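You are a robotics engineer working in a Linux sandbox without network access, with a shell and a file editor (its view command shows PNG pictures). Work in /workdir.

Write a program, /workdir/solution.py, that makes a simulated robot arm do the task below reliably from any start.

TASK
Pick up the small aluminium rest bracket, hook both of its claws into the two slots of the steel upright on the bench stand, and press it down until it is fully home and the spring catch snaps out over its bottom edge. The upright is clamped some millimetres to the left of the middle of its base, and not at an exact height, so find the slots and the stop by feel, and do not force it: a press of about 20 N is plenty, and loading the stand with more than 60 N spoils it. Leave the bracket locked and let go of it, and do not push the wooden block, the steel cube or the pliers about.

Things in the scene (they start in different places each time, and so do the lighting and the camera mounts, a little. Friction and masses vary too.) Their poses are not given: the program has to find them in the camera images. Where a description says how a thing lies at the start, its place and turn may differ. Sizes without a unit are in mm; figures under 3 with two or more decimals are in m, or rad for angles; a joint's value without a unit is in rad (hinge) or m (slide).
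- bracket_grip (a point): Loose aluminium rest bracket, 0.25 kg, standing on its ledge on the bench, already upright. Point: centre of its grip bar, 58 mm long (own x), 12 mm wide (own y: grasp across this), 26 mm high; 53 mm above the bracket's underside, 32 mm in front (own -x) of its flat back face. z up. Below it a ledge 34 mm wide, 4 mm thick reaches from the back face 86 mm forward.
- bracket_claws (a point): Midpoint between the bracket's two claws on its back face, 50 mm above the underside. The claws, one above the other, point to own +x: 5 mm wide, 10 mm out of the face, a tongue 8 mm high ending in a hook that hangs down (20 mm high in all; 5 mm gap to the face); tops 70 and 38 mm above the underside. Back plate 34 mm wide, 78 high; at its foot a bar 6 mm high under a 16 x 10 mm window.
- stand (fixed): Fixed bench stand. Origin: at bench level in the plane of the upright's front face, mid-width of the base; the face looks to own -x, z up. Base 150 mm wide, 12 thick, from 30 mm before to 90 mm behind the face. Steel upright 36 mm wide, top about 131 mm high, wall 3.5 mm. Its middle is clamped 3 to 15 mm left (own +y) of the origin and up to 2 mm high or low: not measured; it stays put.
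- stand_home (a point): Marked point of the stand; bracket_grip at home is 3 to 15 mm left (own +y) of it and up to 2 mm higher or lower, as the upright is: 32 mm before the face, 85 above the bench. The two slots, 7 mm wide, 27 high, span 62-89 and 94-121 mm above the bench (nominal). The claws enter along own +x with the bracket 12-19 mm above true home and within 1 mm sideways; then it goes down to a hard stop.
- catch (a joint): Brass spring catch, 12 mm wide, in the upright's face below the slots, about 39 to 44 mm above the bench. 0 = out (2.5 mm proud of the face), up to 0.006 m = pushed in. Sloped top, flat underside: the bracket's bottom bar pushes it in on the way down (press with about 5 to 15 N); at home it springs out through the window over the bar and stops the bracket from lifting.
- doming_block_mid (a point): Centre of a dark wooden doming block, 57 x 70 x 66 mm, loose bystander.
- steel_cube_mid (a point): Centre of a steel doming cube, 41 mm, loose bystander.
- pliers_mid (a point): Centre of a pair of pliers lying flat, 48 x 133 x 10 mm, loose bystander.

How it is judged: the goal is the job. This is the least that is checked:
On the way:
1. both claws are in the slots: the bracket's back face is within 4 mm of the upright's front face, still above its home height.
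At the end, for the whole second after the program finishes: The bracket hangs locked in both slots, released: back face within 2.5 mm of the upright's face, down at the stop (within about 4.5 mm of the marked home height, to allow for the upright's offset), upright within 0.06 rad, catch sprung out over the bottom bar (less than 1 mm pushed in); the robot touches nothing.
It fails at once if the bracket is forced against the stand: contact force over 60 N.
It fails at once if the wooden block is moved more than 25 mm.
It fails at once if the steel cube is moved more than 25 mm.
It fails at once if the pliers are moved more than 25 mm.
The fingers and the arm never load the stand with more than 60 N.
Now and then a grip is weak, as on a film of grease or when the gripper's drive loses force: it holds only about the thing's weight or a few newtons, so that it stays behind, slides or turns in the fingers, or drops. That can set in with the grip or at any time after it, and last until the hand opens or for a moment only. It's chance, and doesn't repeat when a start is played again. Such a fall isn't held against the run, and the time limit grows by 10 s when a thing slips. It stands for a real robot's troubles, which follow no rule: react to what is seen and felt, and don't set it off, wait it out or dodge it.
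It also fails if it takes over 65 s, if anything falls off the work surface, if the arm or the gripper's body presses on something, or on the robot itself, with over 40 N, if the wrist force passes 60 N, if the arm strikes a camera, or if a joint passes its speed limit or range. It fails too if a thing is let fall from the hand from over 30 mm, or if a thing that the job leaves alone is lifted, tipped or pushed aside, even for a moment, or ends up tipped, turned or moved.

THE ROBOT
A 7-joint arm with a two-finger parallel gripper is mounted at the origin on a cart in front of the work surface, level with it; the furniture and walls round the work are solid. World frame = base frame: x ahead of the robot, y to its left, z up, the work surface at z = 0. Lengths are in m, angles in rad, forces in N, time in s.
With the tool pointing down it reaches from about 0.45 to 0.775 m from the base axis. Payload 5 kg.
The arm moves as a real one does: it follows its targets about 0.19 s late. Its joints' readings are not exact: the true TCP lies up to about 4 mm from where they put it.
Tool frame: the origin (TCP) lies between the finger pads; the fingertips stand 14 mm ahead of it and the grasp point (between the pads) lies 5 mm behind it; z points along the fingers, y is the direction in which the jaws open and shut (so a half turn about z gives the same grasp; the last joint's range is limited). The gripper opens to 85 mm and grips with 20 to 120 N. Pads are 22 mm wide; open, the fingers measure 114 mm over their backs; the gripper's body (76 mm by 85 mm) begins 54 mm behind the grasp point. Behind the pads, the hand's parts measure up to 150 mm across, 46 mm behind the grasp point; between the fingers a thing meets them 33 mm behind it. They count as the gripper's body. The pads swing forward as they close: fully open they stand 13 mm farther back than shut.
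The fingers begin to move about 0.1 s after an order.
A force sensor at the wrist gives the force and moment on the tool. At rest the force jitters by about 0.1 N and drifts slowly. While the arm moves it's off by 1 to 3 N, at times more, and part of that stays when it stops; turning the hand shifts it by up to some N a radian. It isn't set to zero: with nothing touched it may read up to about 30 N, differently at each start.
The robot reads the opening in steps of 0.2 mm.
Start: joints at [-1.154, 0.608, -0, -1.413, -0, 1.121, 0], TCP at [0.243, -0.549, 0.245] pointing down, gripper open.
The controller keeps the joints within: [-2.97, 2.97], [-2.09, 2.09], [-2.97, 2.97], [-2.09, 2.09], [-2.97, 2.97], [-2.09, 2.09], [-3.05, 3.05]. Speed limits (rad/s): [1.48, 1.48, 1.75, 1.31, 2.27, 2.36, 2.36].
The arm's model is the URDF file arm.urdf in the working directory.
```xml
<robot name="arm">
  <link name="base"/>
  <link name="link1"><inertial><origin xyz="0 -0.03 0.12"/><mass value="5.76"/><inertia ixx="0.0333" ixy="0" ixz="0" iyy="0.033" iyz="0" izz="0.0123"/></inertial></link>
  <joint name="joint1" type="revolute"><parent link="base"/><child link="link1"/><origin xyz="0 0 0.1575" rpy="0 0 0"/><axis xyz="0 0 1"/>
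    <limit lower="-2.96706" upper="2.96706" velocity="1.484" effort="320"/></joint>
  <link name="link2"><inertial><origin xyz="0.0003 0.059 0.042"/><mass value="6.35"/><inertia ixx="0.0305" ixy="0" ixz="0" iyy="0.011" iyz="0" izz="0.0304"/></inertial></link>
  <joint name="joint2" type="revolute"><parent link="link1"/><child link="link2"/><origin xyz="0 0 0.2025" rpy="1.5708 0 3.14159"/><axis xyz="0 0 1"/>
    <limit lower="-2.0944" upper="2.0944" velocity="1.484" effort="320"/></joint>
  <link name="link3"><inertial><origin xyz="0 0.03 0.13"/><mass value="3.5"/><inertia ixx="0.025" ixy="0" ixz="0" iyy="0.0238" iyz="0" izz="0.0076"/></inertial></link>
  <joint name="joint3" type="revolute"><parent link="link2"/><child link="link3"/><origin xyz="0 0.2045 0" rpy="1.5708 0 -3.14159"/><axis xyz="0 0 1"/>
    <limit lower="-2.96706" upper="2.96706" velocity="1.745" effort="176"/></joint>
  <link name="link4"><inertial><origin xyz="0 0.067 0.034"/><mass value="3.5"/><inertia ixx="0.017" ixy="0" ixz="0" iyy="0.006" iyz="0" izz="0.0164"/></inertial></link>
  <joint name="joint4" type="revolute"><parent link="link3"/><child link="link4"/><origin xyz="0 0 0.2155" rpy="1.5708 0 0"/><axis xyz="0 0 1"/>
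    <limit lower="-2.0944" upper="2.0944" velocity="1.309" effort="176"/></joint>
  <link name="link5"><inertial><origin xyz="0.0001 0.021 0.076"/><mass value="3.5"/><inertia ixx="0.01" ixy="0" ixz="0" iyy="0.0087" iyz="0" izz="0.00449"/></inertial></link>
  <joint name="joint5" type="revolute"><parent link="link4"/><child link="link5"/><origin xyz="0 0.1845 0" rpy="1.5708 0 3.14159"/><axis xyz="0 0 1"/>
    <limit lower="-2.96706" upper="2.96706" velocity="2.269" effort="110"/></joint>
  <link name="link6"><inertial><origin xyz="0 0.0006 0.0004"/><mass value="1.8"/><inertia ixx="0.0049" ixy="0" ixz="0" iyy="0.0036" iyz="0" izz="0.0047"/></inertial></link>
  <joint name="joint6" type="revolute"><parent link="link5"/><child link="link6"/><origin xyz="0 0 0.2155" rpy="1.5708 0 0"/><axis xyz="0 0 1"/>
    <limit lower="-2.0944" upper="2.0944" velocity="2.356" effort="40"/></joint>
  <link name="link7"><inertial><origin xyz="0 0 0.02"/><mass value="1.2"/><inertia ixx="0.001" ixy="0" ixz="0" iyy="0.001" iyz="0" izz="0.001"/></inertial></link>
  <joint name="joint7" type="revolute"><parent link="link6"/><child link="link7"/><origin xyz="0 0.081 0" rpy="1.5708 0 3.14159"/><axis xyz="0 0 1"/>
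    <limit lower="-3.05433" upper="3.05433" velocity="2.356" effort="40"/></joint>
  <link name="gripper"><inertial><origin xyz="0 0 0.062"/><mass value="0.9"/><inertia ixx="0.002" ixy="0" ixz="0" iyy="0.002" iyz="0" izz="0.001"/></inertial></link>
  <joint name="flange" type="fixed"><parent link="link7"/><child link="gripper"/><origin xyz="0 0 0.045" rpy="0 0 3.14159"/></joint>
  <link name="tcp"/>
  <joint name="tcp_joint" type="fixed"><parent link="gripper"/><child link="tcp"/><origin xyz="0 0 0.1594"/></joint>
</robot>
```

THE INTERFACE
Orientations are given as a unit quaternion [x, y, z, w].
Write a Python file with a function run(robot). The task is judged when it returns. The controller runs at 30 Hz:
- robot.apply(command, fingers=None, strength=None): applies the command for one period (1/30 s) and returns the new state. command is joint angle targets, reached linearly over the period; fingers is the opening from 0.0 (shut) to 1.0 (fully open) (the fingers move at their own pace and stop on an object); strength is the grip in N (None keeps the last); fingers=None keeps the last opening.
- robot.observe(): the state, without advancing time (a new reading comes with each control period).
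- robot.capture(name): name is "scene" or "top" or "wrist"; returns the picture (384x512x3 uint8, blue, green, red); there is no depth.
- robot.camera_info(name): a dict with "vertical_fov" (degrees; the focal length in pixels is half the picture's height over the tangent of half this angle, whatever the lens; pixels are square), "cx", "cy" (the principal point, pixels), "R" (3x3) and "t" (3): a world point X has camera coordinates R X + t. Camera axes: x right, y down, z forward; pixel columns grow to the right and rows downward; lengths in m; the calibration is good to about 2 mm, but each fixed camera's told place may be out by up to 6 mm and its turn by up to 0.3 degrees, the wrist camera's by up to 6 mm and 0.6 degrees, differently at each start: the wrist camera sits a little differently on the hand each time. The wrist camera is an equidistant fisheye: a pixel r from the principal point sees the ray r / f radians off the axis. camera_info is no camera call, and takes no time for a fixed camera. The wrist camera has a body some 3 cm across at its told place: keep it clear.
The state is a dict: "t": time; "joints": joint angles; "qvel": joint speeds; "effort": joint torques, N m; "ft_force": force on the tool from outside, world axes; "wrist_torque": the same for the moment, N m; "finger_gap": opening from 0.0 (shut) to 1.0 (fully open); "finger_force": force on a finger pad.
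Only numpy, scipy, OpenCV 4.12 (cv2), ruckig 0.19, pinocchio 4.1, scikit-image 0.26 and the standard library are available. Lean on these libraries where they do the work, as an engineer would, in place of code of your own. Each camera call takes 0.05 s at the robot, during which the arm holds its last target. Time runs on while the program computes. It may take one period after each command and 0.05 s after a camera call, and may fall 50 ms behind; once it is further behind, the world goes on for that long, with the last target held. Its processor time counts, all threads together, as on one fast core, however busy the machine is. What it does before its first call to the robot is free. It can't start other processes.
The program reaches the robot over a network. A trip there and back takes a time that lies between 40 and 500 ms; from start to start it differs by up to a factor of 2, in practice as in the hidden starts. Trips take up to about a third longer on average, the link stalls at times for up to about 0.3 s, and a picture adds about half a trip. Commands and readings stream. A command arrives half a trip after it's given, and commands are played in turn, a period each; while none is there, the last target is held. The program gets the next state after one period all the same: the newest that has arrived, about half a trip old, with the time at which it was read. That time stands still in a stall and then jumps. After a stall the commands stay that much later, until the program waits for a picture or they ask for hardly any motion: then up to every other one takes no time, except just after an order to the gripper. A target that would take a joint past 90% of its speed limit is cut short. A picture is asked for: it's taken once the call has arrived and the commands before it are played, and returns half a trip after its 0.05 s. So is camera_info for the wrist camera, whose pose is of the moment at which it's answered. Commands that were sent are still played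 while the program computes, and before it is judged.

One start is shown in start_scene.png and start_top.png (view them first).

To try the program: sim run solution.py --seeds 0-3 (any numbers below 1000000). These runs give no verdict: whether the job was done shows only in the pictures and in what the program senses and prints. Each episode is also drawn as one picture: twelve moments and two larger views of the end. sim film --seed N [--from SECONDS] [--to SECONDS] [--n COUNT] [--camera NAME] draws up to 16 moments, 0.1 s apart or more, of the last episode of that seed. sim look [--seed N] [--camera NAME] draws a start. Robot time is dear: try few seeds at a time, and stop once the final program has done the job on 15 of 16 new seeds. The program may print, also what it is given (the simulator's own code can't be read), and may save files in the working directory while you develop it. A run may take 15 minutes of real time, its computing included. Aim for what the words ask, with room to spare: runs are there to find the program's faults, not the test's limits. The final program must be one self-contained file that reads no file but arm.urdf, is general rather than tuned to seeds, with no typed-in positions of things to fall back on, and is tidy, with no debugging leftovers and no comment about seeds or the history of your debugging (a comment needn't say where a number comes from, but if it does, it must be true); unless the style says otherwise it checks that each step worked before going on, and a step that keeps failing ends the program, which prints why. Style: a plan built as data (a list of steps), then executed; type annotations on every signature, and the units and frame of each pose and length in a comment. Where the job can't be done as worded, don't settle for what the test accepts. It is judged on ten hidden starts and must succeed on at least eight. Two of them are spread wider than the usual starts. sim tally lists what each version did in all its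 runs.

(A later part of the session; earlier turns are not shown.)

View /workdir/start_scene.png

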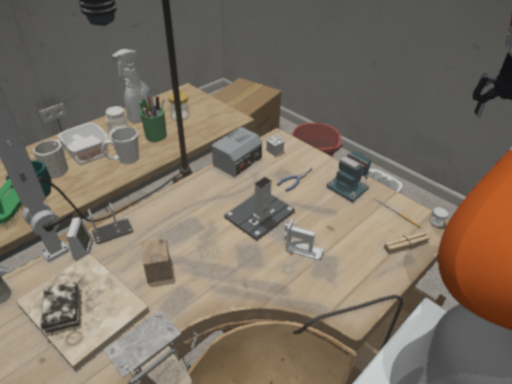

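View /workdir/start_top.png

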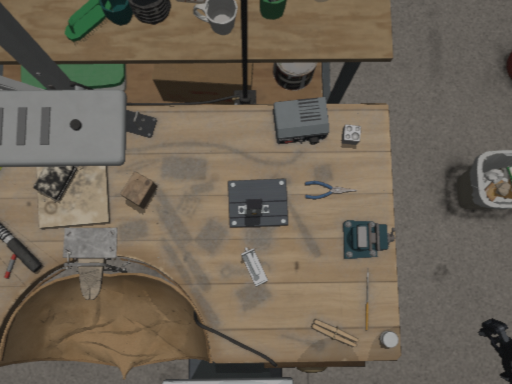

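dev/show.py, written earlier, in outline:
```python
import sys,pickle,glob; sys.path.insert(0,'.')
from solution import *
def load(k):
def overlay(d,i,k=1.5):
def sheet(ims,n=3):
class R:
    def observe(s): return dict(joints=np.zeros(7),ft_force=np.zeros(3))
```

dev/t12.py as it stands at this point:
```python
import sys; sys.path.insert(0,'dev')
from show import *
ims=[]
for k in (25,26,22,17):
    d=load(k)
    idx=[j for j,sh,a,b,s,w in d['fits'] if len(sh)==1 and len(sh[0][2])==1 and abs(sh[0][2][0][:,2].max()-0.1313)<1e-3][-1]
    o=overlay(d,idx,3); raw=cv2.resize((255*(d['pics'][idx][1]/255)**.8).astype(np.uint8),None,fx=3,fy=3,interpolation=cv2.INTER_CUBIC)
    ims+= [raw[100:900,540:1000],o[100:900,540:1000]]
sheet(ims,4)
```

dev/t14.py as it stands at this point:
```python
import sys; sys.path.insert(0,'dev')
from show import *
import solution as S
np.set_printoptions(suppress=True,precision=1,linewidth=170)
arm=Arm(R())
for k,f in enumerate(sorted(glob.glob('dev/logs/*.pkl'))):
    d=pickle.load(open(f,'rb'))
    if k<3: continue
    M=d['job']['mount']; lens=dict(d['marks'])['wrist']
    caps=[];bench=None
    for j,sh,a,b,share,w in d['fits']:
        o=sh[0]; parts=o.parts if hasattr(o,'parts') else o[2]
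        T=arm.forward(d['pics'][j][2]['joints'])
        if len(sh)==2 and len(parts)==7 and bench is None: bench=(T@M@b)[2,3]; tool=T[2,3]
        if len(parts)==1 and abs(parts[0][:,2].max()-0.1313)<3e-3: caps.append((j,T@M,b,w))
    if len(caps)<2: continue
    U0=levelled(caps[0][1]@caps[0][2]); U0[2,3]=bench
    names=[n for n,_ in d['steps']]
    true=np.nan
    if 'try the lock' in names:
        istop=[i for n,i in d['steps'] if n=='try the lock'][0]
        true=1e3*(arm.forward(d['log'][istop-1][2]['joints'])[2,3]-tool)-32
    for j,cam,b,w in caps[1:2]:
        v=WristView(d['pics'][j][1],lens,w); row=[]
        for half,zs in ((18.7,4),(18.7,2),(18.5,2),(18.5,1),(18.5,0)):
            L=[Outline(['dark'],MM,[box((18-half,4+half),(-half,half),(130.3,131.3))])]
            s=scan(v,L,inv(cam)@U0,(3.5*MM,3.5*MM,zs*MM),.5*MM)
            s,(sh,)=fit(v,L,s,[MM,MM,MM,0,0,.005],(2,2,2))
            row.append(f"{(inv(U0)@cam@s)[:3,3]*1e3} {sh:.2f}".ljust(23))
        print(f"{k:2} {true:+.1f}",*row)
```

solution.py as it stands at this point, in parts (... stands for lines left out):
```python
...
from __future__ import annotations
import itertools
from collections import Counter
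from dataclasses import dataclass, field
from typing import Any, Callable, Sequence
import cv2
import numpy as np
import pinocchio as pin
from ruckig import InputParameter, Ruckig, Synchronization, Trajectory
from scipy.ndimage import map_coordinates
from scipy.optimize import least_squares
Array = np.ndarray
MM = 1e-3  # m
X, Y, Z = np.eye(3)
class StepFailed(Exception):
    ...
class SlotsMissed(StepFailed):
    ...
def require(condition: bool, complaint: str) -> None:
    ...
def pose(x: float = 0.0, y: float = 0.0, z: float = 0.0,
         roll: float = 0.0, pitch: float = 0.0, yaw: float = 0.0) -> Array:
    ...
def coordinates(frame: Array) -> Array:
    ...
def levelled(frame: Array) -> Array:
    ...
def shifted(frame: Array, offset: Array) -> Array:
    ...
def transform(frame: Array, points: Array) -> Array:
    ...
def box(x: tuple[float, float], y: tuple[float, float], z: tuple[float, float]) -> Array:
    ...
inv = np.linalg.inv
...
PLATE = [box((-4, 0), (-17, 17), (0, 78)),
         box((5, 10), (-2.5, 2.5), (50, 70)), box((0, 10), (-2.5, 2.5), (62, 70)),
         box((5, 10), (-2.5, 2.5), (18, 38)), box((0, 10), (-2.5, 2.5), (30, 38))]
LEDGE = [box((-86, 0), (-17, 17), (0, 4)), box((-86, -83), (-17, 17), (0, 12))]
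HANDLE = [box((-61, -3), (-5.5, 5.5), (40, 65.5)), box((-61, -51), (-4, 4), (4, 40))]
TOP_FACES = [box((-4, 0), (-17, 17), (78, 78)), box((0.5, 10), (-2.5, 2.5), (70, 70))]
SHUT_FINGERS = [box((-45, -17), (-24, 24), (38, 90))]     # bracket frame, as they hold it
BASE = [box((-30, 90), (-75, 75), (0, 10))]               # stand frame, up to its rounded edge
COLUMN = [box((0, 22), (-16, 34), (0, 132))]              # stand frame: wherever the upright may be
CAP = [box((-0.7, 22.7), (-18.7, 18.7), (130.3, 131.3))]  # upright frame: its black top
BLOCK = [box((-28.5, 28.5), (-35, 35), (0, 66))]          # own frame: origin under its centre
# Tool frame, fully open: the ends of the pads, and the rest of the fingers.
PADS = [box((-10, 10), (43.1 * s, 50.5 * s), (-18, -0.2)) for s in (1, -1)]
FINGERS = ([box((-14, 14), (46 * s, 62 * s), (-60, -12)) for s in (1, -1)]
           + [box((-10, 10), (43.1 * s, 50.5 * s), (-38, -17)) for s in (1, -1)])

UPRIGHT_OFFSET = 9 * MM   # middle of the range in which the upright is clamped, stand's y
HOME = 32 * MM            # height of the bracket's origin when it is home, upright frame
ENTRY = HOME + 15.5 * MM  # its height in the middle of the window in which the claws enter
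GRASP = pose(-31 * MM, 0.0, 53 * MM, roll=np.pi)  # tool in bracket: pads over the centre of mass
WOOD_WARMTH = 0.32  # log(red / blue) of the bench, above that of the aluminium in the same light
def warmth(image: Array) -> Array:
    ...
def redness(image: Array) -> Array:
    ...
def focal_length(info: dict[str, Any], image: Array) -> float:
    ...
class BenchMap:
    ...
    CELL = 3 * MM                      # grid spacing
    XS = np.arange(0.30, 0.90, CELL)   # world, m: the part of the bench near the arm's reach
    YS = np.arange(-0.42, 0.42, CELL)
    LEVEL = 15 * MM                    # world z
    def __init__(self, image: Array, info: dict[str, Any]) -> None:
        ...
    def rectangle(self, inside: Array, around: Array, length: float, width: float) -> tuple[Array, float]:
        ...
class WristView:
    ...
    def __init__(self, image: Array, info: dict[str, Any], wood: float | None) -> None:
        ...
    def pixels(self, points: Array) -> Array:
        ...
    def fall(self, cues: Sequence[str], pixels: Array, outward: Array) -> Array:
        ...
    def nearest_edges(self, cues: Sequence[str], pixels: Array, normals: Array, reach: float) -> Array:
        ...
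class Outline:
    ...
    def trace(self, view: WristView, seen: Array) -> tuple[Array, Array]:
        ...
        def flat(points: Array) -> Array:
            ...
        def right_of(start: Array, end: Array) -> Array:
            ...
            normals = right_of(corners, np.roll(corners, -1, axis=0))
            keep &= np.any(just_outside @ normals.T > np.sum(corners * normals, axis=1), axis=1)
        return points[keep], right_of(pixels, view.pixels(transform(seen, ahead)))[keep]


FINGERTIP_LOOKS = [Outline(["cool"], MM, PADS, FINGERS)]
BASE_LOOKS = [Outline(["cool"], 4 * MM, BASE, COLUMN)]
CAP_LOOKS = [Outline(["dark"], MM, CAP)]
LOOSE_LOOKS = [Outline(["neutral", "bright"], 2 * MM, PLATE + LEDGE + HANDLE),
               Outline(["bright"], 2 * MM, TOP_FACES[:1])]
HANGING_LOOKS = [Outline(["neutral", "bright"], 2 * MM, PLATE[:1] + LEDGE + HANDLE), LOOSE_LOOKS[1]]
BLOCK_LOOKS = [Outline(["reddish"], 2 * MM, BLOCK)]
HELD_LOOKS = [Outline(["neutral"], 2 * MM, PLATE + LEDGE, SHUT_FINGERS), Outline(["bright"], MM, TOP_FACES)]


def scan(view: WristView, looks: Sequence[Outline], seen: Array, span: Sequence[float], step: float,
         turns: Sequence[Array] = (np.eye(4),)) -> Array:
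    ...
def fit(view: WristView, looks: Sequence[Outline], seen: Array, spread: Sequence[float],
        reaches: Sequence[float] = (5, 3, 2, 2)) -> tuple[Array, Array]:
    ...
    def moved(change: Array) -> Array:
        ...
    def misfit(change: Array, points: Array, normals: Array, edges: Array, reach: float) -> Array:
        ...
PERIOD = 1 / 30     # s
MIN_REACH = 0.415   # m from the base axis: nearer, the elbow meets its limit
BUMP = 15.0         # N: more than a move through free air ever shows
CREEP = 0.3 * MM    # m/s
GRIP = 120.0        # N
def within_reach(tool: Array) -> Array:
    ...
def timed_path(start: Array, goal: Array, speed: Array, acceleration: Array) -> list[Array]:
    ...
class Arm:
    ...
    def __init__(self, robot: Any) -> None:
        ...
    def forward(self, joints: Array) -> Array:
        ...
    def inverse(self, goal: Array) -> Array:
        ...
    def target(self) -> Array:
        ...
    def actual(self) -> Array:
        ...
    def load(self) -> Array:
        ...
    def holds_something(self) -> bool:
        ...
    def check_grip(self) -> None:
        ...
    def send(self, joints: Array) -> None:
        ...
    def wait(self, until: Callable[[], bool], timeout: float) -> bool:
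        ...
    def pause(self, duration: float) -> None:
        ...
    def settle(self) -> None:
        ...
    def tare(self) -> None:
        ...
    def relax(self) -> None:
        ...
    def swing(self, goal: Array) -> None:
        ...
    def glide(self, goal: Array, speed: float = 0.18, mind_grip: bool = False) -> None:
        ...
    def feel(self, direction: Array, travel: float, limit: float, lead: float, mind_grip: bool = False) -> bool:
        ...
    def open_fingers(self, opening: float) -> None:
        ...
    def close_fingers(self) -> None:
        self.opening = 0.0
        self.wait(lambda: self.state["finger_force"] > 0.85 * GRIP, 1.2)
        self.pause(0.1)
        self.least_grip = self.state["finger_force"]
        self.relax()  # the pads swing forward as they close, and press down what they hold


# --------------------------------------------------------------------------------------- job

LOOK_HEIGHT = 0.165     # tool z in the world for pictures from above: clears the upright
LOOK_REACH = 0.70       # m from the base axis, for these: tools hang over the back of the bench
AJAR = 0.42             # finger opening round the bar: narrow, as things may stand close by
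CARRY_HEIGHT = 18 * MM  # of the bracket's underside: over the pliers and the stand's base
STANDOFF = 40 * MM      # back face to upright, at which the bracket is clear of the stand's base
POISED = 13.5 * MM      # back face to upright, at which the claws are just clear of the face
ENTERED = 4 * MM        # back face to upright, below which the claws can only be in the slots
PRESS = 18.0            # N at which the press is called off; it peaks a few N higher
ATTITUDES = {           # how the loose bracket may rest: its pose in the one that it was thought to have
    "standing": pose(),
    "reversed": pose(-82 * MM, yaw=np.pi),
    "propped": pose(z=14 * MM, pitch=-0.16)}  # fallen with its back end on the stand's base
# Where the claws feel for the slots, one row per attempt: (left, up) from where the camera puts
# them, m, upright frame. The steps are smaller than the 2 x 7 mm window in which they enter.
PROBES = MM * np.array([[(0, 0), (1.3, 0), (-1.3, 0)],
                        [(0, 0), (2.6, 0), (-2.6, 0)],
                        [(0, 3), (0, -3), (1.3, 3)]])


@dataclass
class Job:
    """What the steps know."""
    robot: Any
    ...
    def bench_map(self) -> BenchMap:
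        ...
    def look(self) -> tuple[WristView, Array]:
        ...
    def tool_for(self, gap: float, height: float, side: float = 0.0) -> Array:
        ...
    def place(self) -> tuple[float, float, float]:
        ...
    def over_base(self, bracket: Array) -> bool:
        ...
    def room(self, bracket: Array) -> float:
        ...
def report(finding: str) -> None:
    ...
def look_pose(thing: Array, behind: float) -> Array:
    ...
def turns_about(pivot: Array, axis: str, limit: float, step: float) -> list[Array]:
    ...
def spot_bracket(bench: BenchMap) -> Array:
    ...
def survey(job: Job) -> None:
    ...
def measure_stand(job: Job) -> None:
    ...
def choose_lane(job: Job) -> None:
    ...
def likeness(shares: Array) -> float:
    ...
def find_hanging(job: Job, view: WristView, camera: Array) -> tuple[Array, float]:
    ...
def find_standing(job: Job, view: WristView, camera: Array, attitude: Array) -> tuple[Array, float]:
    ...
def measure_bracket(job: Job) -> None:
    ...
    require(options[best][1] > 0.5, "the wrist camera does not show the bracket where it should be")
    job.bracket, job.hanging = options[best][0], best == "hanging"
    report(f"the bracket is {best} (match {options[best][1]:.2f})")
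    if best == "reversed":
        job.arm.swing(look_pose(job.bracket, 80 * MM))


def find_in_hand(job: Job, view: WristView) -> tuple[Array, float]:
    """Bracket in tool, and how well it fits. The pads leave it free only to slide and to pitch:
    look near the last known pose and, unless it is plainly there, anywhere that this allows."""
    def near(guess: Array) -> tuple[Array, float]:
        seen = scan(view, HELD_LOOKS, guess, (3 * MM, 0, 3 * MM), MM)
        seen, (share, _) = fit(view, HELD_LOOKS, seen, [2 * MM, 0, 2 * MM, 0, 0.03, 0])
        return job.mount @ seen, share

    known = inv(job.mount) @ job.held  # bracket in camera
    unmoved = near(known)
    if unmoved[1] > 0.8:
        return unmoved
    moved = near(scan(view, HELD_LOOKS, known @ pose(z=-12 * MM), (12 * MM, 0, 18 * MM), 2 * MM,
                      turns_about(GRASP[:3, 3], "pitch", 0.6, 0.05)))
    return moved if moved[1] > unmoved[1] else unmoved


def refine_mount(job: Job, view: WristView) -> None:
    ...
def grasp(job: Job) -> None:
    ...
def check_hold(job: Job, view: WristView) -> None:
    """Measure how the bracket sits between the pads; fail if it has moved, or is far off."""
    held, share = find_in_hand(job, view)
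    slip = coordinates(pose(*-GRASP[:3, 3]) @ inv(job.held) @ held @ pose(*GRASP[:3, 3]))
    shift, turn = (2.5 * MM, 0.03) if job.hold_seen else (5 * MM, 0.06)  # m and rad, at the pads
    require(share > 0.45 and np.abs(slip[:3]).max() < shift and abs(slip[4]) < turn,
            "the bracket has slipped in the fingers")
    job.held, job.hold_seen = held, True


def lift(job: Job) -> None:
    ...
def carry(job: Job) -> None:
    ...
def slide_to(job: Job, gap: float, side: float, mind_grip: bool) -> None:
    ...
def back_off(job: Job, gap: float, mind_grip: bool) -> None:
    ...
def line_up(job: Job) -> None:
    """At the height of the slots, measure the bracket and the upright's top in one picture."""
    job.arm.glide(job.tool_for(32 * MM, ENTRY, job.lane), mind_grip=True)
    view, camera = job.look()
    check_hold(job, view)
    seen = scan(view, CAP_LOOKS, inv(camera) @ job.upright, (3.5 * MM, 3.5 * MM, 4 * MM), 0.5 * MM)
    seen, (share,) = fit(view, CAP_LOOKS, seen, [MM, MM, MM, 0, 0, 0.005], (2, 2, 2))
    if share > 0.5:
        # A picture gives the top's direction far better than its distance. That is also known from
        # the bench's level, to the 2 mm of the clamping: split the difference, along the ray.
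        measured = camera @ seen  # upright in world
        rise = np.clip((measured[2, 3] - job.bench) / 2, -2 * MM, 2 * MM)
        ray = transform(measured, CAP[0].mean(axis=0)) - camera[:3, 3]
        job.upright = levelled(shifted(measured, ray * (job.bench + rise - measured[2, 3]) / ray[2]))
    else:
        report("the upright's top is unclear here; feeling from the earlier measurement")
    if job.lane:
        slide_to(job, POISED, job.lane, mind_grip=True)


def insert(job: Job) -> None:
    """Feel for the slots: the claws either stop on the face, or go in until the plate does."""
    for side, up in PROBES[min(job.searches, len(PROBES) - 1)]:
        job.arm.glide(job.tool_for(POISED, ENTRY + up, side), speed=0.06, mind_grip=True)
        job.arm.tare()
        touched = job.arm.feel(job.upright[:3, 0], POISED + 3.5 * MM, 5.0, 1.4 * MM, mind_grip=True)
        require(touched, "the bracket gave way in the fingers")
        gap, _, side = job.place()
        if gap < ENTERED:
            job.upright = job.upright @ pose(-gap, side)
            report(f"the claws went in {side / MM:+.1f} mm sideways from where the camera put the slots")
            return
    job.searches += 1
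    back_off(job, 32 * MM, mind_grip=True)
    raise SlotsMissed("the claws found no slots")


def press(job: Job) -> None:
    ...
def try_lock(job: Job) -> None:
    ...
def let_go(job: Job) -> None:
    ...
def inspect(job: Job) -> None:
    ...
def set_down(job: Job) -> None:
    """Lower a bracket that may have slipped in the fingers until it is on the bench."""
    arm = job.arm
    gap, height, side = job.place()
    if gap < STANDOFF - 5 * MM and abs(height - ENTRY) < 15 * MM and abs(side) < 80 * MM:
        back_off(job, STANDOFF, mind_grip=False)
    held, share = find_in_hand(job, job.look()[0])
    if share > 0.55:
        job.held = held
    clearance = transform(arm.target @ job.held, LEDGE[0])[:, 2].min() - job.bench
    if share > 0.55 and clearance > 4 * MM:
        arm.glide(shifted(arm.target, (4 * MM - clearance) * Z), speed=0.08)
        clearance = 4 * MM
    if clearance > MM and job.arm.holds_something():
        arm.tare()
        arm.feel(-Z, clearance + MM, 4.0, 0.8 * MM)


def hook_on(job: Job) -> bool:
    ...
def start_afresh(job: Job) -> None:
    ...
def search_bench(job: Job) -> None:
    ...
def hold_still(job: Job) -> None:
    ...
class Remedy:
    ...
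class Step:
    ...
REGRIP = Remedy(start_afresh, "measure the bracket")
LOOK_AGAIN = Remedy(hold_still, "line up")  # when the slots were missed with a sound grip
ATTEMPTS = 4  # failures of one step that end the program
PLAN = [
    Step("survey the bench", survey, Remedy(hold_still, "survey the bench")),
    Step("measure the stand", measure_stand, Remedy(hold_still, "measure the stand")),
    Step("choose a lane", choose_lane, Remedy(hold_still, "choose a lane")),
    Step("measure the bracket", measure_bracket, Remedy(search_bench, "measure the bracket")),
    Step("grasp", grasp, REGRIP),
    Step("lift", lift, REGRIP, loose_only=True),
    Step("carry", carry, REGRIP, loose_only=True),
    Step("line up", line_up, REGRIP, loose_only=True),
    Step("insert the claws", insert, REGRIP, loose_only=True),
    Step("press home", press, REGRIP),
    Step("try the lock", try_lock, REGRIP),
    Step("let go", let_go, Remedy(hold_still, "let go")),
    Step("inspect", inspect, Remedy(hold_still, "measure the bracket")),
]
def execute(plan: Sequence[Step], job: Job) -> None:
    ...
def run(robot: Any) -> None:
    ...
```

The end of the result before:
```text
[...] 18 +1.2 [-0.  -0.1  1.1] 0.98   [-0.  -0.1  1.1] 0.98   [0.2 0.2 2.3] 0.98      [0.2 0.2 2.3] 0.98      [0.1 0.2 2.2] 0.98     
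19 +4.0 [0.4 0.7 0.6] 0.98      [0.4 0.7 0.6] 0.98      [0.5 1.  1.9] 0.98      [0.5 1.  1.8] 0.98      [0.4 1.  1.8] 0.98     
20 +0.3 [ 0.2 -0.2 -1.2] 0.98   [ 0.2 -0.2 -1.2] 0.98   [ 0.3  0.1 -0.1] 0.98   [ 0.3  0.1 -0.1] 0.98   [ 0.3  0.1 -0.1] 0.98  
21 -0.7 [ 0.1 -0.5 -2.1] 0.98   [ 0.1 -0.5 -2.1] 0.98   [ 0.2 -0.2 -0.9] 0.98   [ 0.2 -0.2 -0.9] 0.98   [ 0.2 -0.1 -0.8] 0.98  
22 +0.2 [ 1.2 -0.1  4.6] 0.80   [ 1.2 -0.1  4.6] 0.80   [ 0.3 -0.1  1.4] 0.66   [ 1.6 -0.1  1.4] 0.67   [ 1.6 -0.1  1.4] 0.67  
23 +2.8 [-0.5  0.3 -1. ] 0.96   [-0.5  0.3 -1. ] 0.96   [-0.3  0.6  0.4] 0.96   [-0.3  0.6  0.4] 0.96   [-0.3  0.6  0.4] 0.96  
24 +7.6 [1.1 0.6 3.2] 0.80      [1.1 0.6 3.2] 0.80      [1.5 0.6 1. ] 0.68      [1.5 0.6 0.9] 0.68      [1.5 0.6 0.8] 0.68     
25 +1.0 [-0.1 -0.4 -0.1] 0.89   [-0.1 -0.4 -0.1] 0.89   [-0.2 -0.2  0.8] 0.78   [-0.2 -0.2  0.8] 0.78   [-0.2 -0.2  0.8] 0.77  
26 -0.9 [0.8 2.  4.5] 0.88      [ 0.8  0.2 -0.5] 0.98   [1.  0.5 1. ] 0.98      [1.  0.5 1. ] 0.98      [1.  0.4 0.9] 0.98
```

```bash
cd /workdir && cat > dev/t12.py <<'E'
import sys; sys.path.insert(0,'dev')
from show import *
ims=[]
for k in (11,7,24,12):
    d=load(k)
    idx=[j for j,sh,a,b,s,w in d['fits'] if len(sh)==1 and len((sh[0].parts if hasattr(sh[0],'parts') else sh[0][2]))==1 and abs((sh[0].parts if hasattr(sh[0],'parts') else sh[0][2])[0][:,2].max()-0.1313)<1e-3][1]
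    o=overlay(d,idx,3); raw=cv2.resize((255*(d['pics'][idx][1]/255)**.8).astype(np.uint8),None,fx=3,fy=3,interpolation=cv2.INTER_CUBIC)
    ims+= [raw[120:520,560:1360],o[120:520,560:1360]]
sheet(ims,2)
E
python dev/t12.py
```

View /workdir/m.png

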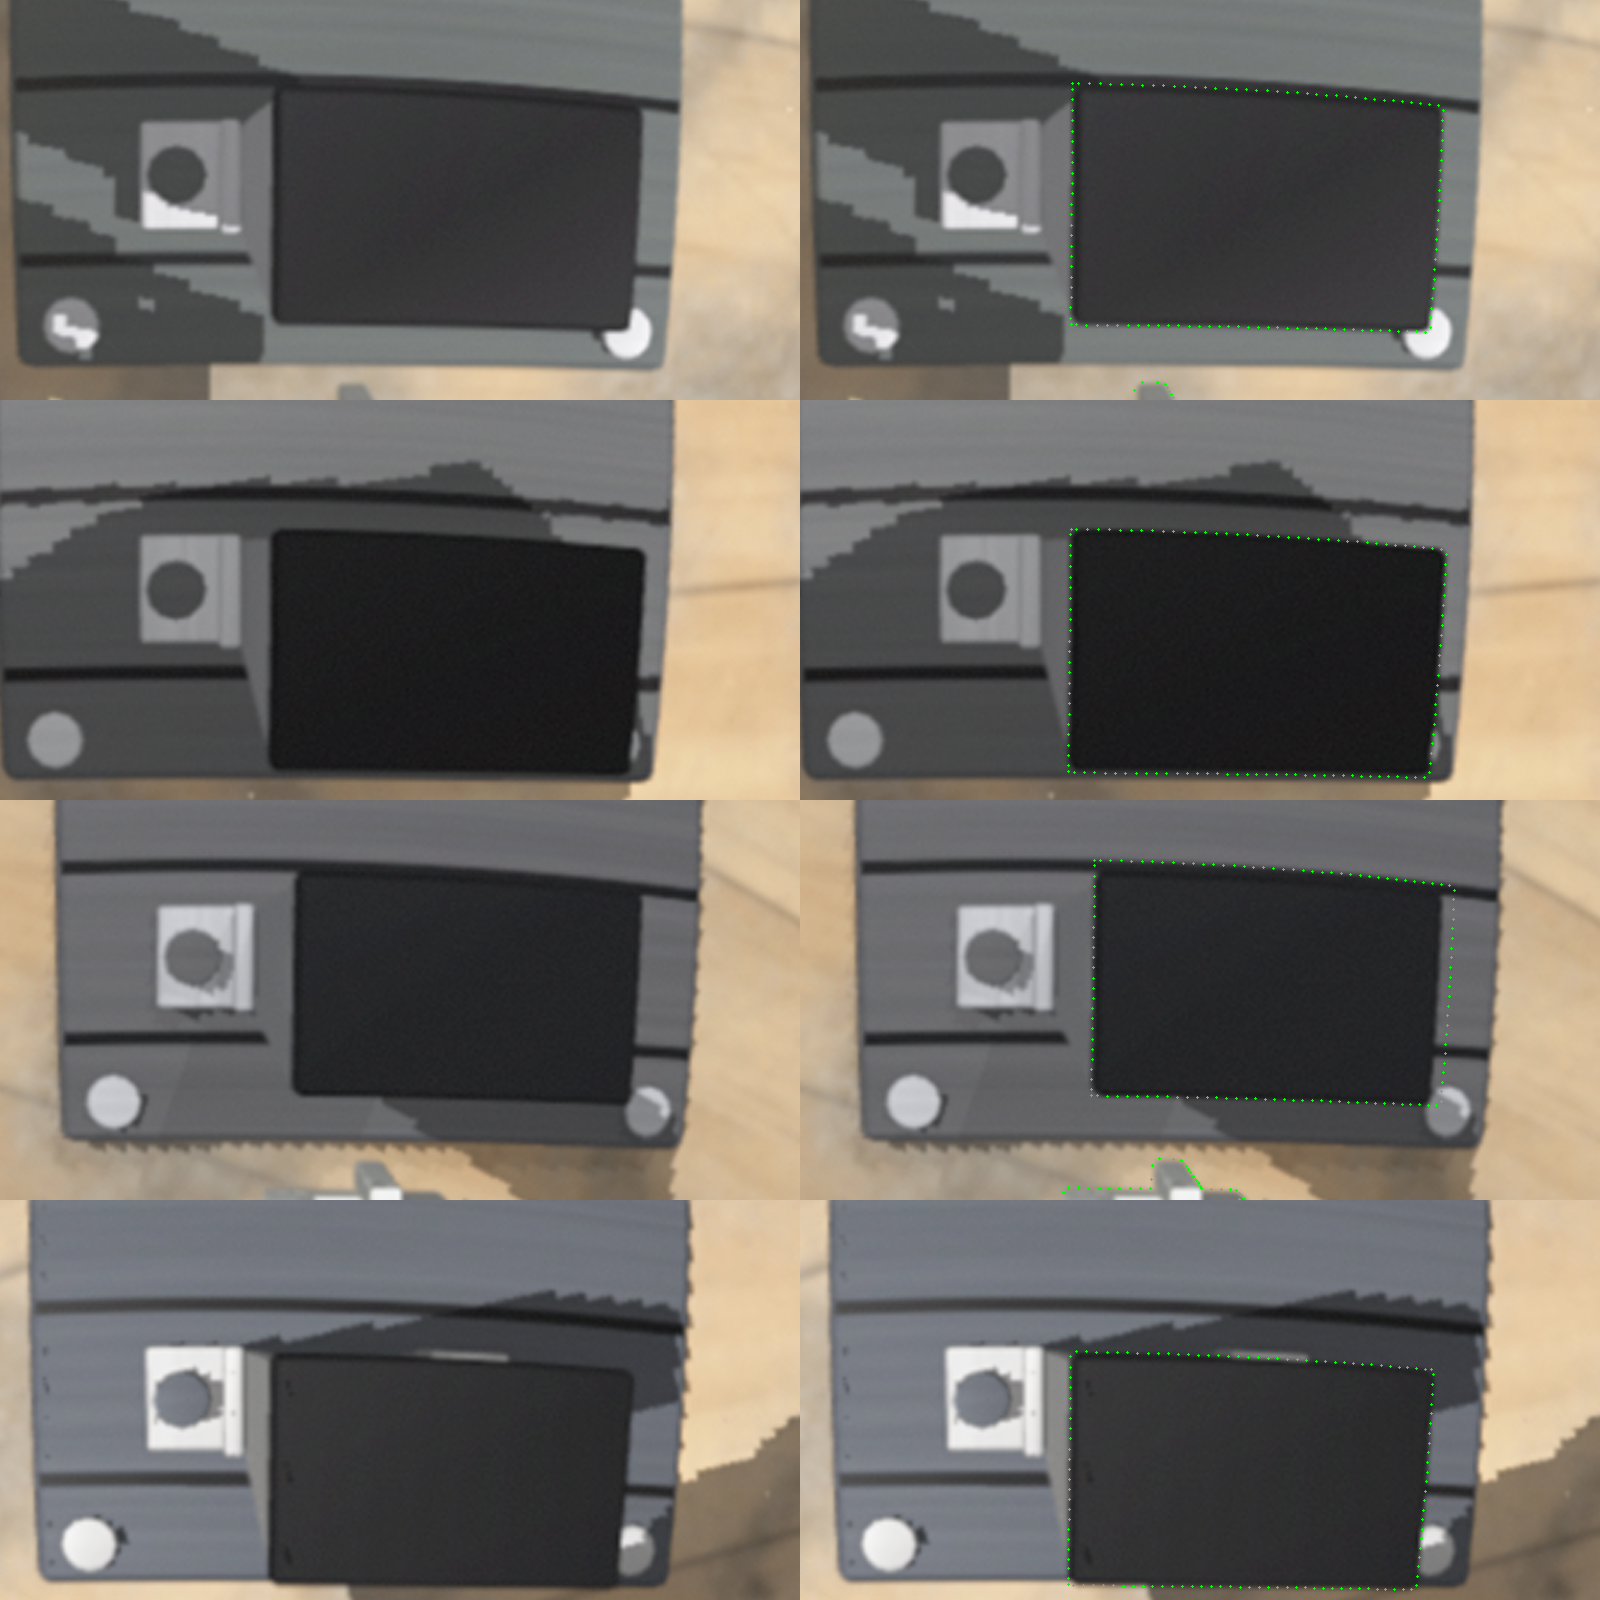

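```bash
cd /workdir && python - <<'E'
s=open('dev/t14.py').read()
a=s.index("        for half,zs"); b=s.index("        print(f\"{k:2}")
s=s[:a]+'''        for half,zs,sp in ((18.5,4,.5),(18.5,2.5,.5),(18.5,2,.5),(18.6,2.5,.5)):
            L=[Outline(['dark'],sp*MM,[box((18-half,4+half),(-half,half),(130.3,131.3))],[box((-4,3),(-22,22),(131.3,131.3)),box((19,26),(-22,22),(131.3,131.3))])]
            s=scan(v,L,inv(cam)@U0,(0,3.5*MM,zs*MM),.5*MM)
            s,(sh,)=fit(v,L,s,[0,MM,MM,0,0,0],(2,2,2))
            row.append(f"{(inv(U0)@cam@s)[1:3,3]*1e3} {sh:.2f}".ljust(20))
'''+s[b:]
s=s.replace("U0=levelled(caps[0][1]@caps[0][2]); U0[2,3]=bench","U0=levelled(caps[0][1]@caps[0][2]); U0[2,3]=bench")
open('dev/t15.py','w').write(s)
E
python dev/t15.py
```

```text
 3 +1.0 [1.1 1.6] 0.98       [1.1 1.6] 0.98       [1.1 1.5] 0.98       [0.9 1. ] 0.98      
 4 -0.1 [0.6 0.6] 0.97       [0.6 0.6] 0.97       [0.6 0.6] 0.97       [0.5 0.1] 0.98      
 7 -2.0 [0.9 4. ] 1.00       [ 0.5 -2.4] 1.00     [ 0.5 -2.4] 1.00     [ 0.4 -2.9] 1.00    
 8 -0.3 [1. 0.] 0.97         [1. 0.] 0.97         [1. 0.] 0.97         [ 0.8 -0.5] 0.97    
10 +1.2 [0.1 0.4] 0.97       [0.1 0.4] 0.97       [0.1 0.4] 0.97       [-0.1 -0.1] 0.97    
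11 -1.9 [-0.3 -4.2] 0.97     [-0.3 -4.2] 0.97     [-0.3 -4.1] 0.97     [-0.4 -4.6] 0.97    
12 -2.5 [0.2 0.7] 1.00       [0.2 0.7] 1.00       [0.2 0.7] 1.00       [0.1 0.1] 1.00      
13 +0.9 [1.8 3.3] 1.00       [1.8 3.3] 1.00       [1.8 3.2] 1.00       [1.6 2.8] 1.00      
14 +6.6 [0.7 0.1] 1.00       [0.7 0.1] 1.00       [0.7 0.1] 1.00       [ 0.6 -0.4] 1.00    
15 +nan [ 0.4 -0.4] 0.98     [ 0.4 -0.4] 0.98     [ 0.4 -0.4] 0.98     [ 0.3 -0.9] 0.97    
16 +nan [0.8 0.2] 0.97       [0.8 0.2] 0.97       [0.8 0.2] 0.97       [ 0.7 -0.4] 0.97    
17 +1.0 [1.1 1.5] 1.00       [1.1 1.5] 1.00       [1.1 1.5] 1.00       [1.1 1. ] 1.00      
18 +1.2 [0.2 2.3] 0.98       [0.2 2.3] 0.98       [0.2 2.2] 0.98       [0.1 1.7] 0.98      
19 +4.0 [0.9 1.5] 1.00       [0.9 1.5] 1.00       [0.9 1.5] 1.00       [0.8 1.1] 1.00      
20 +0.3 [0.1 0.1] 1.00       [0.1 0.1] 1.00       [0.1 0.1] 1.00       [1.1 2.2] 0.77      
21 -0.7 [-0.1 -0.8] 0.97     [-0.1 -0.8] 0.97     [-0.1 -0.8] 0.97     [-0.3 -1.3] 0.97    
22 +0.2 [-0.1  1.4] 0.97     [-0.1  1.4] 0.97     [-0.1  1.4] 0.97     [-0.3  0.8] 0.97    
23 +2.8 [0.7 0.6] 1.00       [0.7 0.6] 1.00       [0.7 0.6] 1.00       [0.6 0.1] 0.98      
24 +7.6 [0.6 0.9] 0.98       [0.6 0.9] 0.98       [0.6 0.8] 0.98       [0.4 0.2] 0.98      
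25 +1.0 [-0.2  0.6] 1.00     [-0.2  0.6] 1.00     [-0.2  0.6] 1.00     [-0.3  0.1] 1.00    
26 -0.9 [0.5 1.4] 1.00       [0.5 1.4] 1.00       [0.5 1.4] 1.00       [0.4 0.9] 1.00
```

```bash
cd /workdir && cat > dev/t16.py <<'E'
import sys; sys.path.insert(0,'dev')
from show import *
np.set_printoptions(suppress=True,precision=1,linewidth=170)
arm=Arm(R()); rng=np.random.default_rng(0)
C=[box((-.5,22.5),(-18.5,18.5),(130.3,131.3))]
ENDS=[box((-4,3),(-22,22),(131.3,131.3)),box((19,26),(-22,22),(131.3,131.3))]
FULL=[Outline(['dark'],MM,C)]; SIDES=[Outline(['dark'],.5*MM,C,ENDS)]
def v_old(v,s):
    s=scan(v,CAP_LOOKS,s,(3.5*MM,3.5*MM,4*MM),.5*MM); return fit(v,CAP_LOOKS,s,[MM,MM,MM,0,0,.005],(2,2,2))
def sides(zs,ys=3.5):
    def f(v,s):
        s=scan(v,SIDES,s,(0,ys*MM,zs*MM),.5*MM); return fit(v,SIDES,s,[0,MM,MM,0,0,0],(2,2,2))
    return f
def both(zs):
    def f(v,s):
        s=scan(v,FULL+SIDES,s,(2.5*MM,3.5*MM,zs*MM),.5*MM); return fit(v,SIDES,s,[0,MM,MM,0,0,0],(2,2,2))
    return f
def wide(zs,r):
    def f(v,s):
        s=scan(v,SIDES,s,(0,3.5*MM,zs*MM),.5*MM); return fit(v,SIDES,s,[0,MM,MM,0,0,0],r)
    return f
V=dict(old=v_old,s2=sides(2),s3=sides(3),b2=both(2),b3=both(3),w1=wide(1,(4,3,2)),w2=wide(2,(4,3,2)),w0=wide(0,(5,3,2)))
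tot={n:[] for n in V}
for k,f in enumerate(sorted(glob.glob('dev/logs/*.pkl'))):
    d=pickle.load(open(f,'rb'))
    if k<3: continue
    M=d['job']['mount']; lens=dict(d['marks'])['wrist']
    caps=[];bench=None
    for j,sh,a,b,share,w in d['fits']:
        o=sh[0]; parts=o.parts if hasattr(o,'parts') else o[2]
        T=arm.forward(d['pics'][j][2]['joints'])
        if len(sh)==2 and len(parts)==7 and bench is None: bench=(T@M@b)[2,3]
        if len(parts)==1 and abs(parts[0][:,2].max()-0.1313)<3e-3: caps.append((j,T@M,b,w))
    if len(caps)<2: continue
    U0=levelled(caps[0][1]@caps[0][2]); U0[2,3]=bench
    for j,cam,b,w in caps[1:]:
        v=WristView(d['pics'][j][1],lens,w); res={}
        P=rng.uniform(-1,1,(8,3))*MM
        for n,fn in V.items():
            ys=[]
            for p in P:
                s,(sh,)=fn(v,inv(cam)@U0@pose(*p))
                m=cam@s; top=transform(m,C[0].mean(0)); ray=top-cam[:3,3]
                ys.append(1e3*(inv(U0)@shifted(m,ray*(bench-m[2,3])/ray[2]))[1,3])
            res[n]=np.array(ys)
        ref=np.median(np.concatenate(list(res.values())))
        for n in V: tot[n]+=list(np.abs(res[n]-ref))
        print(k,j,f'{ref:+.1f}',' '.join(f"{n}:{np.abs(r-ref).max():.1f}" for n,r in res.items()))
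for n,t in tot.items(): t=np.array(t); print(n,(t>.3).mean().round(3),(t>.6).mean().round(3),t.max().round(2))
E
time python dev/t16.py
```

```text
3 6 +0.6 old:0.0 s2:0.0 s3:0.0 b2:0.0 b3:0.0 w1:0.0 w2:0.0 w0:0.0
4 10 +0.5 old:0.0 s2:0.0 s3:0.0 b2:0.0 b3:0.0 w1:0.0 w2:0.0 w0:0.0
7 6 +1.1 old:0.0 s2:0.0 s3:1.4 b2:0.0 b3:0.0 w1:1.3 w2:0.0 w0:0.0
8 6 +1.0 old:0.0 s2:0.0 s3:0.0 b2:0.0 b3:0.0 w1:0.0 w2:0.0 w0:0.0
10 7 -0.0 old:0.0 s2:0.0 s3:0.0 b2:0.0 b3:0.0 w1:0.0 w2:0.0 w0:0.0
11 6 +0.8 old:0.7 s2:1.5 s3:0.0 b2:1.5 b3:0.0 w1:3.6 w2:1.5 w0:3.5
12 6 +0.1 old:0.0 s2:0.0 s3:0.0 b2:0.0 b3:0.0 w1:0.0 w2:0.0 w0:0.0
13 10 +1.6 old:0.8 s2:0.8 s3:0.8 b2:0.0 b3:0.8 w1:0.0 w2:0.8 w0:0.0
14 6 +0.7 old:0.1 s2:0.0 s3:0.0 b2:0.0 b3:0.0 w1:0.0 w2:0.0 w0:0.0
15 6 +0.5 old:0.1 s2:0.0 s3:0.0 b2:0.0 b3:0.0 w1:0.0 w2:0.0 w0:0.0
16 6 +0.8 old:0.0 s2:0.0 s3:0.0 b2:0.0 b3:0.0 w1:0.0 w2:0.0 w0:0.0
17 7 +1.2 old:0.0 s2:0.0 s3:0.0 b2:0.0 b3:0.0 w1:0.0 w2:0.0 w0:0.0
18 9 -0.3 old:0.0 s2:0.0 s3:0.0 b2:0.0 b3:0.0 w1:0.0 w2:0.0 w0:0.0
19 6 +0.6 old:0.0 s2:0.0 s3:0.0 b2:0.0 b3:0.0 w1:0.0 w2:0.0 w0:0.0
19 9 +0.6 old:0.0 s2:0.0 s3:0.0 b2:0.0 b3:0.0 w1:0.0 w2:0.0 w0:0.0
20 9 +0.0 old:0.0 s2:0.0 s3:0.0 b2:0.0 b3:0.0 w1:0.0 w2:0.0 w0:0.0
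20 16 +0.1 old:0.0 s2:0.0 s3:0.0 b2:0.0 b3:0.0 w1:0.0 w2:0.0 w0:0.0
21 8 +0.1 old:0.0 s2:0.0 s3:0.0 b2:0.0 b3:0.0 w1:0.0 w2:0.0 w0:0.0
22 6 -0.4 old:0.9 s2:0.0 s3:0.0 b2:0.0 b3:0.0 w1:0.0 w2:0.0 w0:0.0
23 8 +0.5 old:0.0 s2:0.0 s3:0.0 b2:0.0 b3:0.0 w1:0.0 w2:0.0 w0:0.0
24 6 +0.4 old:0.7 s2:0.0 s3:0.0 b2:0.0 b3:0.0 w1:0.0 w2:0.0 w0:0.0
25 6 -0.4 old:0.3 s2:0.0 s3:0.0 b2:0.0 b3:0.0 w1:0.0 w2:0.0 w0:0.0
26 6 +0.2 old:0.8 s2:0.0 s3:0.0 b2:0.0 b3:0.0 w1:0.0 w2:0.0 w0:0.0
old 0.13 0.125 0.9
s2 0.027 0.027 1.51
s3 0.065 0.065 1.36
b2 0.005 0.005 1.51
b3 0.011 0.011 0.81
w1 0.033 0.033 3.6
w2 0.027 0.027 1.51
w0 0.043 0.043 3.47

real	0m30.659s
user	0m30.530s
sys	0m0.602s
```

```bash
cd /workdir && cat > dev/t17.py <<'E'
import sys; sys.path.insert(0,'dev')
from show import *
arm=Arm(R()); SIL=HELD_LOOKS[:1]
for k,f in enumerate(sorted(glob.glob('dev/logs/*.pkl'))):
    d=pickle.load(open(f,'rb'))
    if k<3: continue
    lens=dict(d['marks'])['wrist']
    F=[x for x in d['fits'] if len(x[1])==2 and len(x[1][0].parts if hasattr(x[1][0],'parts') else x[1][0][2])==7]
    if not F: continue
    M0=inv(d['fits'][0][3]); j,sh,a,b,share,w=F[0]
    v=WristView(d['pics'][j][1],lens,w)
    s=scan(v,SIL,inv(M0)@inv(GRASP),(4*MM,3*MM,0),MM); s,_=fit(v,SIL,s,[2*MM]*3+[.005]*3)
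    c=coordinates(inv(b)@s); out=[f"ref {c[0]*1e3:+.1f} {c[1]*1e3:+.1f} {c[2]*1e3:+.1f} |"]
    for name,sp in (('a',[2*MM,0,2*MM,0,.03,0]),('b',[2*MM,0,.5*MM,0,.01,0])):
      for base in (s,b):
        for j,sh,a,_,share,w in F[1:4]:
            if share<.8 or d['pics'][j][2]['t']>13: continue
            v=WristView(d['pics'][j][1],lens,w)
            s2,(q,)=fit(v,SIL,base,sp); c=coordinates(inv(base)@s2)
            out.append(f"{c[2]*1e3:+.1f}/{c[4]*1e3:+.0f}")
        out.append('|')
    print(k,' '.join(out))
E
python dev/t17.py
```

```text
3 ref +0.5 +0.1 +1.6 | +0.4/-1 | +0.7/-5 | +0.2/-0 | +0.3/-3 |
4 ref +0.6 +0.1 +2.4 | +0.1/+10 | -0.1/-4 | +0.0/+6 | -0.0/-3 |
7 ref +0.2 +0.0 +0.7 | +0.2/-1 +0.1/-1 | +0.4/-3 +0.4/-3 | +0.1/-0 +0.0/-0 | +0.1/-1 +0.1/-2 |
8 ref +0.2 +0.1 +0.6 | +0.7/-3 +0.7/-0 +0.7/-3 | +0.7/-5 +0.8/-3 +0.8/-5 | +0.2/-1 +0.2/+2 +0.2/-0 | +0.1/-2 +0.2/-0 +0.2/-2 |
10 ref +0.4 +0.1 +1.4 | +0.9/-4 | +1.2/-6 | +0.2/-0 | +0.3/-2 |
11 ref -0.3 -0.1 -1.1 | -0.2/+1 -0.3/-1 +0.5/-1 | -0.6/+2 -0.7/-0 +0.3/-1 | -0.0/+0 -0.1/-2 +0.1/+1 | -0.1/-1 -0.2/-2 +0.0/+0 |
12 ref +0.4 +0.1 +1.3 | +1.1/-8 +1.5/-13 | +1.4/-9 +1.7/-14 | +0.1/-3 +0.1/-5 | +0.3/-3 +0.2/-4 |
13 ref +0.3 +0.1 +1.0 | +0.6/-4 | +0.6/-7 | +0.2/-2 | +0.2/-4 |
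14 ref +0.3 +0.1 +1.1 | +0.7/-6 +1.2/-10 +0.4/-7 | +0.9/-10 +1.4/-14 +0.4/-10 | +0.1/-3 +0.2/-5 +0.1/-5 | +0.1/-6 +0.2/-8 +0.0/-8 |
15 ref +0.3 +0.1 +1.2 | +0.2/-0 +0.0/+0 +0.1/-1 | +0.5/-3 +0.3/-3 +0.4/-4 | +0.1/+0 +0.0/+0 +0.0/-0 | +0.1/-1 +0.1/-2 +0.1/-2 |
16 ref +0.4 +0.1 +1.4 | +0.3/-1 +0.4/-2 +0.6/-2 | +0.6/-5 +0.8/-5 +0.8/-5 | +0.1/-1 +0.1/-0 +0.1/-0 | +0.2/-3 +0.3/-2 +0.3/-2 |
17 ref +0.4 +0.1 +1.5 | +0.4/+0 | +0.5/-6 | +0.1/-1 | +0.2/-4 |
18 ref +0.4 +0.1 +1.6 | +0.6/-4 +0.3/-3 | +1.4/-6 +1.2/-6 | +0.1/-1 +0.1/-2 | +0.4/-2 +0.4/-3 |
19 ref +0.3 +0.1 +1.2 | +0.2/+1 +0.4/-3 +0.5/-1 | +0.6/-2 +0.8/-6 +0.9/-5 | +0.1/+1 +0.1/-2 +0.1/+0 | +0.2/-0 +0.3/-3 +0.3/-3 |
20 ref +0.3 +0.1 +1.0 | +0.9/-6 -3.2/-17 | +1.2/-8 -2.8/-19 | +0.2/-3 -0.7/-24 | +0.3/-4 -0.7/-24 |
21 ref +0.1 +0.1 +0.5 | | | | |
22 ref +0.4 +0.1 +1.4 | | | | |
23 ref +0.1 +0.1 +0.0 | +0.4/-1 | +0.3/-6 | +0.1/+0 | +0.0/-4 |
24 ref +0.4 +0.2 +1.7 | +0.2/-3 +0.0/-3 | +0.7/-5 +0.6/-5 | +0.1/-3 -0.0/-2 | +0.3/-4 +0.2/-3 |
25 ref +0.3 +0.1 +1.0 | +0.5/-3 +1.4/-6 +1.4/-11 | +1.0/-8 +1.8/-10 +1.9/-15 | +0.1/-2 +0.2/-1 +0.2/-4 | +0.3/-3 +0.3/-2 +0.3/-6 |
26 ref +0.4 +0.1 +1.4 | +0.5/-6 +0.7/-5 +0.8/-5 | +0.7/-9 +1.0/-8 +1.1/-8 | +0.1/-4 +0.2/-2 +0.2/-2 | +0.2/-5 +0.3/-4 +0.3/-4 |
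```

```bash
cd /workdir && cp solution.py dev/solution_v18.py && python - <<'E'
s=open('solution.py').read()
def rep(a,b):
    global s
    assert s.count(a)==1,a
    s=s.replace(a,b)
rep('''CAP = [box((-0.7, 22.7), (-18.7, 18.7), (130.3, 131.3))]  # upright frame: its black top
''','''CAP = [box((-0.5, 22.5), (-18.5, 18.5), (130.3, 131.3))]  # upright frame: its black top
CAP_ENDS = [box(x, (-22, 22), (131.3, 131.3)) for x in ((-4, 3), (19, 26))]  # over its front and back
''')
rep('''CAP_LOOKS = [Outline(["dark"], MM, CAP)]
''','''CAP_LOOKS = [Outline(["dark"], MM, CAP)]
CAP_SIDE_LOOKS = [Outline(["dark"], 0.5 * MM, CAP, CAP_ENDS)]
''')
rep('''                        [(0, 0), (2.6, 0), (-2.6, 0)],
                        [(0, 3), (0, -3), (1.3, 3)]])
''','''                        [(0, 0), (0, 3.5), (0, -3.5)],
                        [(2.6, 0), (-2.6, 0), (1.3, 3.5)]])
''')
rep('''def find_in_hand(job: Job, view: WristView) -> tuple[Array, float]:
    """Bracket in tool, and how well it fits. The pads leave it free only to slide and to pitch:
    look near the last known pose and, unless it is plainly there, anywhere that this allows."""
    def near(guess: Array) -> tuple[Array, float]:
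        seen = scan(view, HELD_LOOKS, guess, (3 * MM, 0, 3 * MM), MM)
        seen, (share, _) = fit(view, HELD_LOOKS, seen, [2 * MM, 0, 2 * MM, 0, 0.03, 0])
        return job.mount @ seen, share
''','''def find_in_hand(job: Job, view: WristView) -> tuple[Array, float, bool]:
    """Bracket in tool, how well it fits, and whether that is exact: it takes the top faces, which
    flat light hides. The pads leave the bracket free only to slide and to pitch: look near the last
    known pose and, unless it is plainly there, anywhere that this allows."""
    def near(guess: Array) -> tuple[Array, float, bool]:
        seen = scan(view, HELD_LOOKS, guess, (3 * MM, 0, 3 * MM), MM)
        seen, (share, tops) = fit(view, HELD_LOOKS, seen, [2 * MM, 0, 2 * MM, 0, 0.03, 0])
        return job.mount @ seen, share, tops > 0.65
''')
rep('''    held, share = find_in_hand(job, view)
    slip =''','''    held, share, exact = find_in_hand(job, view)
    slip =''')
rep('''if job.hold_seen else (5 * MM, 0.06)  # m and rad, at the pads''','''if exact and job.hold_seen else (5 * MM, 0.06)  # m and rad, at the pads''')
rep('''            "the bracket has slipped in the fingers")
    job.held, job.hold_seen = held, True
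''','''            "the bracket has slipped in the fingers")
    if exact:
        job.held, job.hold_seen = held, True
''')
rep('''    held, share = find_in_hand(job, job.look()[0])''','''    held, share, _ = find_in_hand(job, job.look()[0])''')
rep('''    """At the height of the slots, measure the bracket and the upright's top in one picture."""
''','''    """At the height of the slots, measure the bracket and the upright's top in one picture. Only the
    top's sides are fitted: from here its front and back may merge with dark lines on the base."""
''')
rep('''    seen = scan(view, CAP_LOOKS, inv(camera) @ job.upright, (3.5 * MM, 3.5 * MM, 4 * MM), 0.5 * MM)
    seen, (share,) = fit(view, CAP_LOOKS, seen, [MM, MM, MM, 0, 0, 0.005], (2, 2, 2))
''','''    seen = scan(view, CAP_LOOKS + CAP_SIDE_LOOKS, inv(camera) @ job.upright, (2.5 * MM, 3.5 * MM, 3 * MM),
                0.5 * MM)
    seen, (share,) = fit(view, CAP_SIDE_LOOKS, seen, [0, MM, MM, 0, 0, 0], (2, 2, 2))
''')
rep('''        rise = np.clip((measured[2, 3] - job.bench) / 2, -2 * MM, 2 * MM)''','''        rise = np.clip(measured[2, 3] - job.bench, -2 * MM, 2 * MM) / 2''')
rep('''job.upright @ pose(-gap, side)
''','''job.upright @ pose(-gap, side, up)
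''')
open('solution.py','w').write(s)
E
grep -n "find_in_hand\|hold_seen" solution.py dev/inj.py dev/mk.py; awk 'length>112' solution.py
sim run dev/rec.py --seeds 1008,1011 2>&1 | tee dev/o1.txt
```

```text
solution.py:533:    hold_seen: bool = False       # `held` has been measured since the fingers closed
solution.py:699:def find_in_hand(job: Job, view: WristView) -> tuple[Array, float, bool]:
solution.py:724:    job.mount, job.mount_refined, job.hold_seen = job.held @ inv(seen), True, True
solution.py:742:    job.hold_seen = False
solution.py:749:    held, share, exact = find_in_hand(job, view)
solution.py:751:    shift, turn = (2.5 * MM, 0.03) if exact and job.hold_seen else (5 * MM, 0.06)  # m and rad, at the pads
solution.py:755:        job.held, job.hold_seen = held, True
solution.py:879:    held, share, _ = find_in_hand(job, job.look()[0])
seed 1008: ran (27.49 s, 0.96 s of it while the program computed)
  peaks (forces smoothed over 0.04 s; joint_speed as a share of its limit): {'wrist_N': 25.16, 'joint_speed': 0.7}
  printed:
      0.0 s  survey the bench
      0.0 s  measure the stand
      3.0 s  choose a lane
      3.0 s  measure the bracket
               the bracket is standing (match 0.83)
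      4.8 s  grasp
      7.7 s  lift
      8.8 s  carry
     10.2 s  line up
     11.3 s  insert the claws
               the claws went in +0.2 mm sideways from where the camera put the slots
     15.8 s  press home
               the stop was felt +0.9 mm from where it was expected
     20.9 s  try the lock
               the catch held against the pull after 1.7 mm
     23.2 s  let go
     24.9 s  inspect
     26.0 s  done: the bracket is locked and released
    fits [0.98, 1.0, 0.98, 0.97, 0.6, 0.95, 0.94, 0.9, 0.93, 1.0, 0.97]
    /workdir/dev/logs/1799224462.70.pkl
seed 1011: ran (28.69 s, 0.97 s of it while the program computed)
  peaks (forces smoothed over 0.04 s; joint_speed as a share of its limit): {'wrist_N': 27.71, 'joint_speed': 0.7}
  printed:
      0.0 s  survey the bench
      0.0 s  measure the stand
      2.9 s  choose a lane
      2.9 s  measure the bracket
               the bracket is standing (match 0.86)
      4.4 s  grasp
      7.6 s  lift
      8.6 s  carry
     10.4 s  line up
     11.5 s  insert the claws
               the claws went in -0.1 mm sideways from where the camera put the slots
     15.8 s  press home
               the stop was felt -1.5 mm from where it was expected
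     22.3 s  try the lock
               the catch held against the pull after 1.6 mm
     24.4 s  let go
     26.0 s  inspect
     27.2 s  done: the bracket is locked and released
    fits [0.75, 1.0, 0.98, 0.94, 0.55, 0.9, 0.91, 0.91, 0.92, 0.98, 0.83]
    /workdir/dev/logs/1799224463.52.pkl
seed 1008 drawn, picture: /workdir/pics/film_43_1008.png
seed 1011 drawn, picture: /workdir/pics/film_43_1011.png
2 run
```

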